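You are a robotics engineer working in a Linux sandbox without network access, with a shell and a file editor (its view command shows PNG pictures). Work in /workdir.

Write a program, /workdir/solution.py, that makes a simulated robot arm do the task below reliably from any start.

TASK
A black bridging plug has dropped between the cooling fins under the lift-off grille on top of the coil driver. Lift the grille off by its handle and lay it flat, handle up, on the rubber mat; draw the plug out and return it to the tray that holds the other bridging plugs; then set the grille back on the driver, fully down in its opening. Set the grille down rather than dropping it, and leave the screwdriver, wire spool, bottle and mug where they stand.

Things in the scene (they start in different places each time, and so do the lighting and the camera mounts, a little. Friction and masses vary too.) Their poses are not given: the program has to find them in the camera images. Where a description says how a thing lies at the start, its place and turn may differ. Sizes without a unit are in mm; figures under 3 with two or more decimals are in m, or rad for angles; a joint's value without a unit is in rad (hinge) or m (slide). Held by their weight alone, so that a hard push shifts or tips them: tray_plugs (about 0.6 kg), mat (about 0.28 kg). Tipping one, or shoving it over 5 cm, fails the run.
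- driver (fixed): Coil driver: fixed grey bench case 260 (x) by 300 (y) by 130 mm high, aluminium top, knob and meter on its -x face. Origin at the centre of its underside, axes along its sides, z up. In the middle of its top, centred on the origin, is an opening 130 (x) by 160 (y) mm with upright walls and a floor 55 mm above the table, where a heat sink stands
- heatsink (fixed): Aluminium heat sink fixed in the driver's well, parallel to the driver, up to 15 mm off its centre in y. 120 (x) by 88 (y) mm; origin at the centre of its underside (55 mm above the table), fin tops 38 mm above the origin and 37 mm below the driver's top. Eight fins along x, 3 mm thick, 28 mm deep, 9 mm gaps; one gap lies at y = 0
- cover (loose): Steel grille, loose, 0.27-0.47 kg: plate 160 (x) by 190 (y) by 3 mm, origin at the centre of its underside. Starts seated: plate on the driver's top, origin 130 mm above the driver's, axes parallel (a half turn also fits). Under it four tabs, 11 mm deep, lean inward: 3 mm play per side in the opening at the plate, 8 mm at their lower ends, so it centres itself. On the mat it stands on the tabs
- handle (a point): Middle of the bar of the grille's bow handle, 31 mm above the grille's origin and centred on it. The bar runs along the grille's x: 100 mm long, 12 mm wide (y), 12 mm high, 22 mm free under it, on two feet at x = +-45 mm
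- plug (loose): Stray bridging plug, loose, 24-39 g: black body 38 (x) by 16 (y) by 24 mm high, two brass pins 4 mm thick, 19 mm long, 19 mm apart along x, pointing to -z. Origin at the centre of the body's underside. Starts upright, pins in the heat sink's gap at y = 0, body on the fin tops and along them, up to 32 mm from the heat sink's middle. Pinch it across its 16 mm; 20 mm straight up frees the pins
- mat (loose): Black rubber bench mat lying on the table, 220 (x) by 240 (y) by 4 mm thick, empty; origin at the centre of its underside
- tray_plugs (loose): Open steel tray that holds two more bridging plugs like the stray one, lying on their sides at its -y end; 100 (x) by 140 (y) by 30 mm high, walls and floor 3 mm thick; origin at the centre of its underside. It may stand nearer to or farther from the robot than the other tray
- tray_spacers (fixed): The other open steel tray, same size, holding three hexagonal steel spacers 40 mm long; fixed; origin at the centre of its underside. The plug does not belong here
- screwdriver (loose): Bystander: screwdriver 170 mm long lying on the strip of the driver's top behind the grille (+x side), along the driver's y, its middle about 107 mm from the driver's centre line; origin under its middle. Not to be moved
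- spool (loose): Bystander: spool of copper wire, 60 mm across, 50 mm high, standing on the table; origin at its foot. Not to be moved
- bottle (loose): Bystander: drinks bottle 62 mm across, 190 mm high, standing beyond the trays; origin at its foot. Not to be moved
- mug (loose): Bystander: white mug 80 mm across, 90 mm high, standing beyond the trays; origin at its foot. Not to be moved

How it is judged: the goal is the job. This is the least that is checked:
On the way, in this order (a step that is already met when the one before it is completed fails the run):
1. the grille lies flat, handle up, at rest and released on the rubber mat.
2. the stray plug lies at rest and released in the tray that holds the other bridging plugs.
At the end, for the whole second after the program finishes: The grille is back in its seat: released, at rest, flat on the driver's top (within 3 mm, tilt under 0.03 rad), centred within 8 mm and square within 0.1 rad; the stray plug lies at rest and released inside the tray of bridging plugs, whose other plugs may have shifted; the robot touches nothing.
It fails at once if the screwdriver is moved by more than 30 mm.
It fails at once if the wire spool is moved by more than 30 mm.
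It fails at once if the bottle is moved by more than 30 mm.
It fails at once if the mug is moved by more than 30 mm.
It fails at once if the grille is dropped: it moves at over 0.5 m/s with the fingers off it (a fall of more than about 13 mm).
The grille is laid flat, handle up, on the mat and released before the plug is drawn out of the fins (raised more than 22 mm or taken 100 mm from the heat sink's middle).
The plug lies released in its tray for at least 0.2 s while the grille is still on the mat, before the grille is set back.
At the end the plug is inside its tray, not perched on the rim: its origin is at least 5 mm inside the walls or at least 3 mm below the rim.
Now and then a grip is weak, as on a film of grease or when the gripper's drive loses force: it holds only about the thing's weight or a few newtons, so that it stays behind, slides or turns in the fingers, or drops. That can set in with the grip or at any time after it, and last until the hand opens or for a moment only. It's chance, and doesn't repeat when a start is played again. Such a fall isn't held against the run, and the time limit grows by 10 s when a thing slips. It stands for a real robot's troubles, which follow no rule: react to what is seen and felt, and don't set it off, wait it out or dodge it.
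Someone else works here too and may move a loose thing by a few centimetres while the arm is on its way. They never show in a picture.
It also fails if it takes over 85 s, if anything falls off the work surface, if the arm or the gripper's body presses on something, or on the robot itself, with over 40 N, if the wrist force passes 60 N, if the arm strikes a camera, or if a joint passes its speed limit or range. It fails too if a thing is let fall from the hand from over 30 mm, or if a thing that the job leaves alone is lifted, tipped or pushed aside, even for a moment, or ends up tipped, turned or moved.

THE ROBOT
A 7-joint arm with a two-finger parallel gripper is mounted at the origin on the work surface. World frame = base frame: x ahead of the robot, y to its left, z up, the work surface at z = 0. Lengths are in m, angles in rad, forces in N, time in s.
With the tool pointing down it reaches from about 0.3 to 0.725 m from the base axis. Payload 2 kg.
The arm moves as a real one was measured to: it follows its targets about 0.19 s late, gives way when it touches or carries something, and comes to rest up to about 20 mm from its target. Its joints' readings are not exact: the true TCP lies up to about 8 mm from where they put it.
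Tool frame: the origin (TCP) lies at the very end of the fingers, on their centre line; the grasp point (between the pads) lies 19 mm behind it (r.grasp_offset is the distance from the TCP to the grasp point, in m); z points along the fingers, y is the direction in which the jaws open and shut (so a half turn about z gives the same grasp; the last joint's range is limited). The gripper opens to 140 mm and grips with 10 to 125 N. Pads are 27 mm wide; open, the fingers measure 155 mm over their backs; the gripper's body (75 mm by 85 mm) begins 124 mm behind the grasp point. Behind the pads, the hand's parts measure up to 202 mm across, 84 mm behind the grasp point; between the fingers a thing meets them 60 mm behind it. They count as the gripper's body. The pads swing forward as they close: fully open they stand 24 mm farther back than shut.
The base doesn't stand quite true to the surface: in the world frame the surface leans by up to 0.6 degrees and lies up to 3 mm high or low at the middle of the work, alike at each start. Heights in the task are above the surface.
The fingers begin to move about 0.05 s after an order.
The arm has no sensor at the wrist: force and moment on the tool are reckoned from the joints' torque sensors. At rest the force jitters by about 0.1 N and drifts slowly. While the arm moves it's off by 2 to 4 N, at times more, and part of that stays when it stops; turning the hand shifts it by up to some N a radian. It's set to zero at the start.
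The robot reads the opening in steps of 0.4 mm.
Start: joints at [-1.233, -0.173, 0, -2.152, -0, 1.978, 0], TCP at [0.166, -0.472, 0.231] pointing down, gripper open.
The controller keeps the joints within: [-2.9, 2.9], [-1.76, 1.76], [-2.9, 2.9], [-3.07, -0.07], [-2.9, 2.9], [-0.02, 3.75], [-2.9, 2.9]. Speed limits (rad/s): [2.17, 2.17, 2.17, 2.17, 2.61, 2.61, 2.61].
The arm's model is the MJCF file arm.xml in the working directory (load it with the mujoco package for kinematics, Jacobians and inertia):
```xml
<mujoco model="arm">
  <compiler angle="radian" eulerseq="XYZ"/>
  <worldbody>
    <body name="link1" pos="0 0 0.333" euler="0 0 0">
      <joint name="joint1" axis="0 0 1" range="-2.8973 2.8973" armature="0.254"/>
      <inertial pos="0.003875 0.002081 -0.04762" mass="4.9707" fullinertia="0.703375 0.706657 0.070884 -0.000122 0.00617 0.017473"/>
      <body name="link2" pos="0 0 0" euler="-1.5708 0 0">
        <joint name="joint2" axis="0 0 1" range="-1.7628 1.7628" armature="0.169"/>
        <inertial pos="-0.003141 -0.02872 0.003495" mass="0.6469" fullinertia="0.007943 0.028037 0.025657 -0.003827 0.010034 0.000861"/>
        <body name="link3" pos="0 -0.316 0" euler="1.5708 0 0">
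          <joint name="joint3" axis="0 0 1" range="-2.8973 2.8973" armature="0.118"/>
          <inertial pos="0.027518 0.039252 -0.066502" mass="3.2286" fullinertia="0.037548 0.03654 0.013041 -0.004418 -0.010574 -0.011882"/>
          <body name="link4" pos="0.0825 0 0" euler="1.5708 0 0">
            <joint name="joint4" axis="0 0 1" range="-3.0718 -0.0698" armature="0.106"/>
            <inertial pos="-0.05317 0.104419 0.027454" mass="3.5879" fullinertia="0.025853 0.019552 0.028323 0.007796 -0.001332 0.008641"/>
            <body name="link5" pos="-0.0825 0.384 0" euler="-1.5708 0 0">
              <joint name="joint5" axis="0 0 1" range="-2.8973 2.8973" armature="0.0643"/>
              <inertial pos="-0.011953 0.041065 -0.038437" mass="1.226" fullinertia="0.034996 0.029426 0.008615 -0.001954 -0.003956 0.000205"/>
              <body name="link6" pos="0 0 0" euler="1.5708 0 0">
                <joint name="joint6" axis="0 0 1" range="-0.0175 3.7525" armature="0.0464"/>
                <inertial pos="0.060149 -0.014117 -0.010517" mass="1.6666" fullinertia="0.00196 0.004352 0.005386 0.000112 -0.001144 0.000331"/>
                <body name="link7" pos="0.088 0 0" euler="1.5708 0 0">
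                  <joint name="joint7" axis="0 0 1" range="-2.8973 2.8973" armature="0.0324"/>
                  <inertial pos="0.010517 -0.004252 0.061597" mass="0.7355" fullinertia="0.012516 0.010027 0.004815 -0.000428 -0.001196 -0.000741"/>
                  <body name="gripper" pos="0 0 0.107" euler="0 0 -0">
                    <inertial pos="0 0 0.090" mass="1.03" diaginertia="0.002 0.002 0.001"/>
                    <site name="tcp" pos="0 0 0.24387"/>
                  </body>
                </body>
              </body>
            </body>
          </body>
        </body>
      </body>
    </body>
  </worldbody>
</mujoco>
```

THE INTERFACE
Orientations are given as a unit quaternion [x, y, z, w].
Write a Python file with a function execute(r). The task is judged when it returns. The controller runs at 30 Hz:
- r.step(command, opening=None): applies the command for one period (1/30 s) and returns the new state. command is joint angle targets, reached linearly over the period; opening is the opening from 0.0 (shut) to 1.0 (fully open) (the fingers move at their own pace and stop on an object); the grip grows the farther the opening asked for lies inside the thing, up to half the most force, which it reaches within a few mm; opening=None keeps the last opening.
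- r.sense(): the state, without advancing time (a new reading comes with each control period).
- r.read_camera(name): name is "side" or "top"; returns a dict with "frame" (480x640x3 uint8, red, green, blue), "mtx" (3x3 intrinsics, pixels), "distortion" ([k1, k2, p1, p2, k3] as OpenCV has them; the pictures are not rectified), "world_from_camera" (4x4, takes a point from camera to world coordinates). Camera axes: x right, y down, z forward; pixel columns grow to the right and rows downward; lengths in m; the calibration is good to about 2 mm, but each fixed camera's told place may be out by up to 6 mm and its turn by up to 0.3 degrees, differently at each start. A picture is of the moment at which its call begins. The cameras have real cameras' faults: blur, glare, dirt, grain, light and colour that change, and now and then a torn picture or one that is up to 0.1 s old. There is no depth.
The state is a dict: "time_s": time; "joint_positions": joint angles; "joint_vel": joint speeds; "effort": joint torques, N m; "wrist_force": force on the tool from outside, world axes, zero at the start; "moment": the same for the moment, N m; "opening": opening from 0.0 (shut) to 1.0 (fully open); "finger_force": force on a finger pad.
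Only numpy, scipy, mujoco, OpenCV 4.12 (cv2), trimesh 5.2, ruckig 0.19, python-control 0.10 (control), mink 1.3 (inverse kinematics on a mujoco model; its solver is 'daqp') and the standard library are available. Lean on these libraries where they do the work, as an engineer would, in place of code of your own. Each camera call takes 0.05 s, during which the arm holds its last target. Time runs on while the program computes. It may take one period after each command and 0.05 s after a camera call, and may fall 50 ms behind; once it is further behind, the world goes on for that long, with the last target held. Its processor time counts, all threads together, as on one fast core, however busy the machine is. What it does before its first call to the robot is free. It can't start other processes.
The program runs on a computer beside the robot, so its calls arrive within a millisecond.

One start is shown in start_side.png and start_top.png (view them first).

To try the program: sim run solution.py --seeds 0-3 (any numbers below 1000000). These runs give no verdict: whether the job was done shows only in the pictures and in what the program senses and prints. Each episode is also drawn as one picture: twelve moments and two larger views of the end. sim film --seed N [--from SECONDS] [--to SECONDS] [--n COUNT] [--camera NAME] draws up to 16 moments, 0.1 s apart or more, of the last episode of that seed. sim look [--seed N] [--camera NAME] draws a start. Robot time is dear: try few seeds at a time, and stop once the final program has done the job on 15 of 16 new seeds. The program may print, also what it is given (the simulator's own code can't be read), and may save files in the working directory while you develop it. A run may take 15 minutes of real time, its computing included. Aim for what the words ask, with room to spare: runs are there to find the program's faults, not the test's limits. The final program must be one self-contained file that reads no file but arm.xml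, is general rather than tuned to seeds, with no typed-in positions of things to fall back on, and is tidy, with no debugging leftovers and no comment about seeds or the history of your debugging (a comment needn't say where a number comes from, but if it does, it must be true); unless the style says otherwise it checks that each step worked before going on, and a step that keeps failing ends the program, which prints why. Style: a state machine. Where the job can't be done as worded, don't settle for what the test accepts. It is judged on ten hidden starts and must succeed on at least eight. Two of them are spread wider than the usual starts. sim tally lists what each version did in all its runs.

View /workdir/start_side.png

View /workdir/start_top.png

```bash
cd /workdir; ls -la; sim --help; nproc; python -V
```

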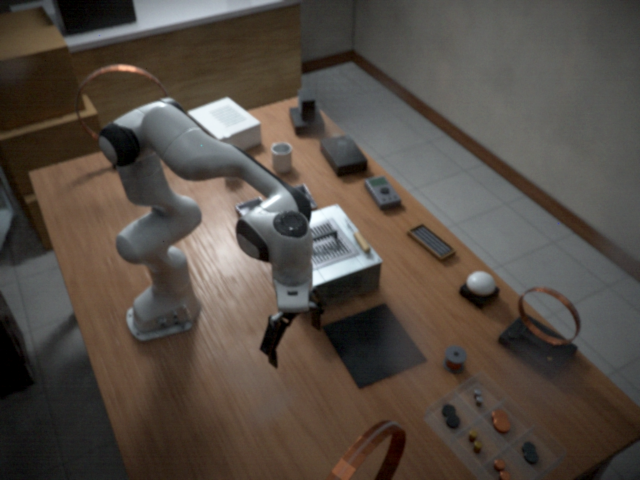

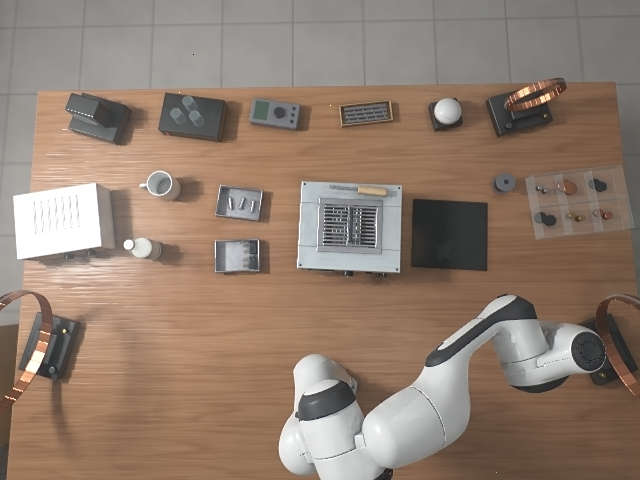

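```text
total 688
drwxr-xr-x  3 agent agent   4096 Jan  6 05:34 .
drwxr-xr-x 23 root  root    4096 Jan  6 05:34 ..
-rw-r--r--  1 agent agent   2535 Jan  1  1970 arm.xml
drwxr-xr-x  2 agent agent   4096 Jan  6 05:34 pics
-rw-r--r--  1 agent agent 385308 Jan  1  1970 start_side.png
-rw-r--r--  1 agent agent 297833 Jan  1  1970 start_top.png
usage: sim [-h] {run,look,film,tally} ...

positional arguments:
  {run,look,film,tally}

options:
  -h, --help            show this help message and exit
4
Python 3.13.15
```

```bash
cd /workdir; for c in run look film tally; do sim $c --help; done; ls pics; sim look --seed 1 --camera top; ls pics; python -c "import matplotlib, PIL"
```

```text
usage: sim run [-h] [--seeds SEEDS] [--film] program

positional arguments:
  program

options:
  -h, --help     show this help message and exit
  --seeds SEEDS
  --film
usage: sim look [-h] [--seed SEED] [--camera CAMERA]

options:
  -h, --help       show this help message and exit
  --seed SEED
  --camera CAMERA
usage: sim film [-h] [--seed SEED] [--from START] [--to STOP] [--n N]
                [--camera CAMERA]

options:
  -h, --help       show this help message and exit
  --seed SEED
  --from START
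  --to STOP
  --n N
  --camera CAMERA
usage: sim tally [-h] [program]

positional arguments:
  program

options:
  -h, --help  show this help message and exit
picture: /workdir/pics/look_1.png
look_1.png
```

```bash
cd /workdir; mkdir -p data; cat > grab.py <<'E'
import numpy as np, pickle, os, time
def execute(r):
    s=r.sense(); out={'s':s,'top':[],'side':[]}
    for i in range(5):
        for c in ('top','side'):
            out[c].append(r.read_camera(c))
    n=len([f for f in os.listdir('data') if f.startswith('g')])
    nm='data/g_%d.pkl'%(int(abs(out['top'][0]['world_from_camera'][0,3])*1e7))
    pickle.dump(out,open(nm,'wb'))
    np.set_printoptions(precision=4,suppress=True)
    print(nm,s,r.grasp_offset,[a for a in dir(r) if a[0]!='_'])
    for c in ('top','side'):
        print({k:v for k,v in out[c][0].items() if k!='frame'})
E
time sim run grab.py --seeds 0-5; ls data pics
```

View /workdir/pics/look_1.png

```text
seed 0: ran (1.8 s)
  peaks (forces smoothed over 0.04 s; joint_speed as a share of its limit): {'wrist_N': 0.08, 'joint_speed': 0.0}
  printed:
    data/g_2571146.pkl {'time_s': 0.0, 'joint_positions': array([-1.233 , -0.1709,  0.    , -2.1525, -0.    ,  1.9784,  0.    ]), 'joint_vel': array([-0.0018, -0.0009, -0.0018, -0.0005,  0.0007,  0.0028,  0.0002]), 'effort': array([ -0.1336, -26.1493,  -0.3132,  24.2176,   0.6494,   2.6388,
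             0.0312]), 'wrist_force': array([0., 0., 0.]), 'moment': array([-0.0034, -0.0022, -0.0051]), 'finger_force': 0.0, 'opening': 0.9993428571428571} 0.0188 ['Unreachable', 'grasp_offset', 'read_camera', 'sense', 'step']
    {'mtx': array([[490.5 ,   0.  , 316.42],
           [  0.  , 490.5 , 217.2 ],
           [  0.  ,   0.  ,   1.  ]]), 'distortion': array([-0.,  0.,  0.,  0.,  0.]), 'world_from_camera': array([[-0.0073, -0.9859,  0.1669,  0.2571],
           [-1.    ,  0.0071, -0.002 ,  0.0029],
           [ 0.0008, -0.1669, -0.986 ,  1.5507],
           [ 0.    ,  0.    ,  0.    ,  1.    ]])}
    {'mtx': array([[606.    ,   0.    , 311.1533],
           [  0.    , 605.32  , 223.0333],
           [  0.    ,   0.    ,   1.    ]]), 'distortion': array([0., 0., 0., 0., 0.]), 'world_from_camera': array([[ 0.8787, -0.3118,  0.3615, -0.2112],
           [-0.4773, -0.5904,  0.6508, -1.2755],
           [ 0.0105, -0.7444, -0.6677,  1.4274],
           [ 0.    ,  0.    ,  0.    ,  1.    ]])}
seed 1: ran (1.8 s)
  peaks (forces smoothed over 0.04 s; joint_speed as a share of its limit): {'wrist_N': 0.08, 'joint_speed': 0.0}
  printed:
    data/g_2386047.pkl {'time_s': 0.0, 'joint_positions': array([-1.233 , -0.1708,  0.    , -2.1525,  0.    ,  1.9785, -0.    ]), 'joint_vel': array([-0.0016, -0.0003,  0.0014,  0.001 ,  0.0009,  0.0015,  0.0007]), 'effort': array([ -0.1324, -26.1402,  -0.3089,  24.2283,   0.6574,   2.6423,
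             0.0311]), 'wrist_force': array([0., 0., 0.]), 'moment': array([ 0.005 , -0.0115,  0.0034]), 'finger_force': 0.0, 'opening': 0.9993428571428571} 0.0188 ['Unreachable', 'grasp_offset', 'read_camera', 'sense', 'step']
    {'mtx': array([[490.5 ,   0.  , 316.42],
           [  0.  , 490.5 , 217.2 ],
           [  0.  ,   0.  ,   1.  ]]), 'distortion': array([-0.,  0.,  0.,  0.,  0.]), 'world_from_camera': array([[-0.0202, -0.9848,  0.1724,  0.2386],
           [-0.9998,  0.0207,  0.0007,  0.0132],
           [-0.0042, -0.1724, -0.985 ,  1.5723],
           [ 0.    ,  0.    ,  0.    ,  1.    ]])}
    {'mtx': array([[606.    ,   0.    , 311.1533],
           [  0.    , 605.32  , 223.0333],
           [  0.    ,   0.    ,   1.    ]]), 'distortion': array([0., 0., 0., 0., 0.]), 'world_from_camera': array([[ 0.8663, -0.3464,  0.36  , -0.2121],
           [-0.4994, -0.5781,  0.6453, -1.2609],
           [-0.0154, -0.7388, -0.6738,  1.4429],
           [ 0.    ,  0.    ,  0.    ,  1.    ]])}
seed 2: ran (1.8 s)
  peaks (forces smoothed over 0.04 s; joint_speed as a share of its limit): {'wrist_N': 0.08, 'joint_speed': 0.0}
  printed:
    data/g_2498348.pkl {'time_s': 0.0, 'joint_positions': array([-1.233 , -0.1708,  0.    , -2.1525, -0.    ,  1.9785,  0.    ]), 'joint_vel': array([ 0.0009,  0.0004,  0.0006, -0.0017,  0.0007,  0.0007,  0.0002]), 'effort': array([ -0.1337, -26.1485,  -0.3224,  24.2175,   0.6519,   2.6395,
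             0.0214]), 'wrist_force': array([0., 0., 0.]), 'moment': array([ 0.0013,  0.0066, -0.0036]), 'finger_force': 0.0, 'opening': 0.9993428571428571} 0.0188 ['Unreachable', 'grasp_offset', 'read_camera', 'sense', 'step']
    {'mtx': array([[490.5 ,   0.  , 316.42],
           [  0.  , 490.5 , 217.2 ],
           [  0.  ,   0.  ,   1.  ]]), 'distortion': array([-0.,  0.,  0.,  0.,  0.]), 'world_from_camera': array([[ 0.0119, -0.9854,  0.17  ,  0.2498],
           [-0.9997, -0.0155, -0.0196,  0.0296],
           [ 0.0219, -0.1697, -0.9852,  1.5792],
           [ 0.    ,  0.    ,  0.    ,  1.    ]])}
    {'mtx': array([[606.    ,   0.    , 311.1533],
           [  0.    , 605.32  , 223.0333],
           [  0.    ,   0.    ,   1.    ]]), 'distortion': array([0., 0., 0., 0., 0.]), 'world_from_camera': array([[ 0.8698, -0.3264,  0.37  , -0.2151],
           [-0.4932, -0.596 ,  0.6337, -1.2578],
           [ 0.0137, -0.7337, -0.6794,  1.4651],
           [ 0.    ,  0.    ,  0.    ,  1.    ]])}
seed 3: ran (1.8 s)
  peaks (forces smoothed over 0.04 s; joint_speed as a share of its limit): {'wrist_N': 0.08, 'joint_speed': 0.0}
  printed:
    data/g_2639228.pkl {'time_s': 0.0, 'joint_positions': array([-1.233 , -0.1709, -0.    , -2.1525,  0.    ,  1.9785,  0.    ]), 'joint_vel': array([ 0.    ,  0.0007, -0.0007, -0.0013, -0.0001, -0.0008, -0.    ]), 'effort': array([ -0.1245, -26.1446,  -0.3177,  24.2092,   0.6516,   2.6447,
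             0.033 ]), 'wrist_force': array([0., 0., 0.]), 'moment': array([-0.0034, -0.0047, -0.0071]), 'finger_force': 0.0, 'opening': 0.9993428571428571} 0.0188 ['Unreachable', 'grasp_offset', 'read_camera', 'sense', 'step']
    {'mtx': array([[490.5 ,   0.  , 316.42],
           [  0.  , 490.5 , 217.2 ],
           [  0.  ,   0.  ,   1.  ]]), 'distortion': array([-0.,  0.,  0.,  0.,  0.]), 'world_from_camera': array([[ 0.0232, -0.989 ,  0.1464,  0.2639],
           [-0.9997, -0.0224,  0.0075,  0.0137],
           [-0.0041, -0.1465, -0.9892,  1.578 ],
           [ 0.    ,  0.    ,  0.    ,  1.    ]])}
    {'mtx': array([[606.    ,   0.    , 311.1533],
           [  0.    , 605.32  , 223.0333],
           [  0.    ,   0.    ,   1.    ]]), 'distortion': array([0., 0., 0., 0., 0.]), 'world_from_camera': array([[ 0.8719, -0.319 ,  0.3716, -0.2317],
           [-0.4895, -0.5907,  0.6415, -1.2517],
           [ 0.0149, -0.7412, -0.6712,  1.428 ],
           [ 0.    ,  0.    ,  0.    ,  1.    ]])}
seed 4: ran (1.8 s)
  peaks (forces smoothed over 0.04 s; joint_speed as a share of its limit): {'wrist_N': 0.08, 'joint_speed': 0.0}
  printed:
    data/g_2411471.pkl {'time_s': 0.0, 'joint_positions': array([-1.233 , -0.1708,  0.    , -2.1525,  0.    ,  1.9785, -0.    ]), 'joint_vel': array([-0.0006, -0.0009, -0.0012, -0.0001,  0.0005, -0.0001, -0.    ]), 'effort': array([ -0.1305, -26.1558,  -0.321 ,  24.2191,   0.6475,   2.6514,
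             0.0192]), 'wrist_force': array([0., 0., 0.]), 'moment': array([ 0.0133, -0.0095,  0.0142]), 'finger_force': 0.0, 'opening': 0.9993428571428571} 0.0188 ['Unreachable', 'grasp_offset', 'read_camera', 'sense', 'step']
    {'mtx': array([[490.5 ,   0.  , 316.42],
           [  0.  , 490.5 , 217.2 ],
           [  0.  ,   0.  ,   1.  ]]), 'distortion': array([-0.,  0.,  0.,  0.,  0.]), 'world_from_camera': array([[ 0.0132, -0.9843,  0.1759,  0.2411],
           [-0.9998, -0.0108,  0.0146,  0.0008],
           [-0.0125, -0.1761, -0.9843,  1.5734],
           [ 0.    ,  0.    ,  0.    ,  1.    ]])}
    {'mtx': array([[606.    ,   0.    , 311.1533],
           [  0.    , 605.32  , 223.0333],
           [  0.    ,   0.    ,   1.    ]]), 'distortion': array([0., 0., 0., 0., 0.]), 'world_from_camera': array([[ 0.8888, -0.3077,  0.3396, -0.1969],
           [-0.4582, -0.603 ,  0.653 , -1.2891],
           [ 0.0039, -0.736 , -0.677 ,  1.4573],
           [ 0.    ,  0.    ,  0.    ,  1.    ]])}
seed 5: ran (1.8 s)
  peaks (forces smoothed over 0.04 s; joint_speed as a share of its limit): {'wrist_N': 0.08, 'joint_speed': 0.0}
  printed:
    data/g_2504285.pkl {'time_s': 0.0, 'joint_positions': array([-1.233 , -0.1709,  0.    , -2.1526,  0.    ,  1.9784, -0.0001]), 'joint_vel': array([-0.001 , -0.0017,  0.0001, -0.0005,  0.0006, -0.0019, -0.001 ]), 'effort': array([ -0.1267, -26.158 ,  -0.3127,  24.205 ,   0.6459,   2.6372,
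             0.0349]), 'wrist_force': array([0., 0., 0.]), 'moment': array([-0.0011,  0.003 ,  0.0048]), 'finger_force': 0.0, 'opening': 0.9993428571428571} 0.0188 ['Unreachable', 'grasp_offset', 'read_camera', 'sense', 'step']
    {'mtx': array([[490.5 ,   0.  , 316.42],
           [  0.  , 490.5 , 217.2 ],
           [  0.  ,   0.  ,   1.  ]]), 'distortion': array([-0.,  0.,  0.,  0.,  0.]), 'world_from_camera': array([[-0.0161, -0.9865,  0.1629,  0.2504],
           [-0.9998,  0.0139, -0.0146,  0.0244],
           [ 0.0121, -0.1631, -0.9865,  1.5621],
           [ 0.    ,  0.    ,  0.    ,  1.    ]])}
    {'mtx': array([[606.    ,   0.    , 311.1533],
           [  0.    , 605.32  , 223.0333],
           [  0.    ,   0.    ,   1.    ]]), 'distortion': array([0., 0., 0., 0., 0.]), 'world_from_camera': array([[ 0.864 , -0.3447,  0.3669, -0.2298],
           [-0.5032, -0.5691,  0.6503, -1.2634],
           [-0.0154, -0.7465, -0.6652,  1.4468],
           [ 0.    ,  0.    ,  0.    ,  1.    ]])}
6 run
data:
g_2386047.pkl
g_2411471.pkl
g_2498348.pkl
g_2504285.pkl
g_2571146.pkl
g_2639228.pkl

pics:
look_1.png

real	0m16.717s
user	0m0.023s
sys	0m0.007s
```

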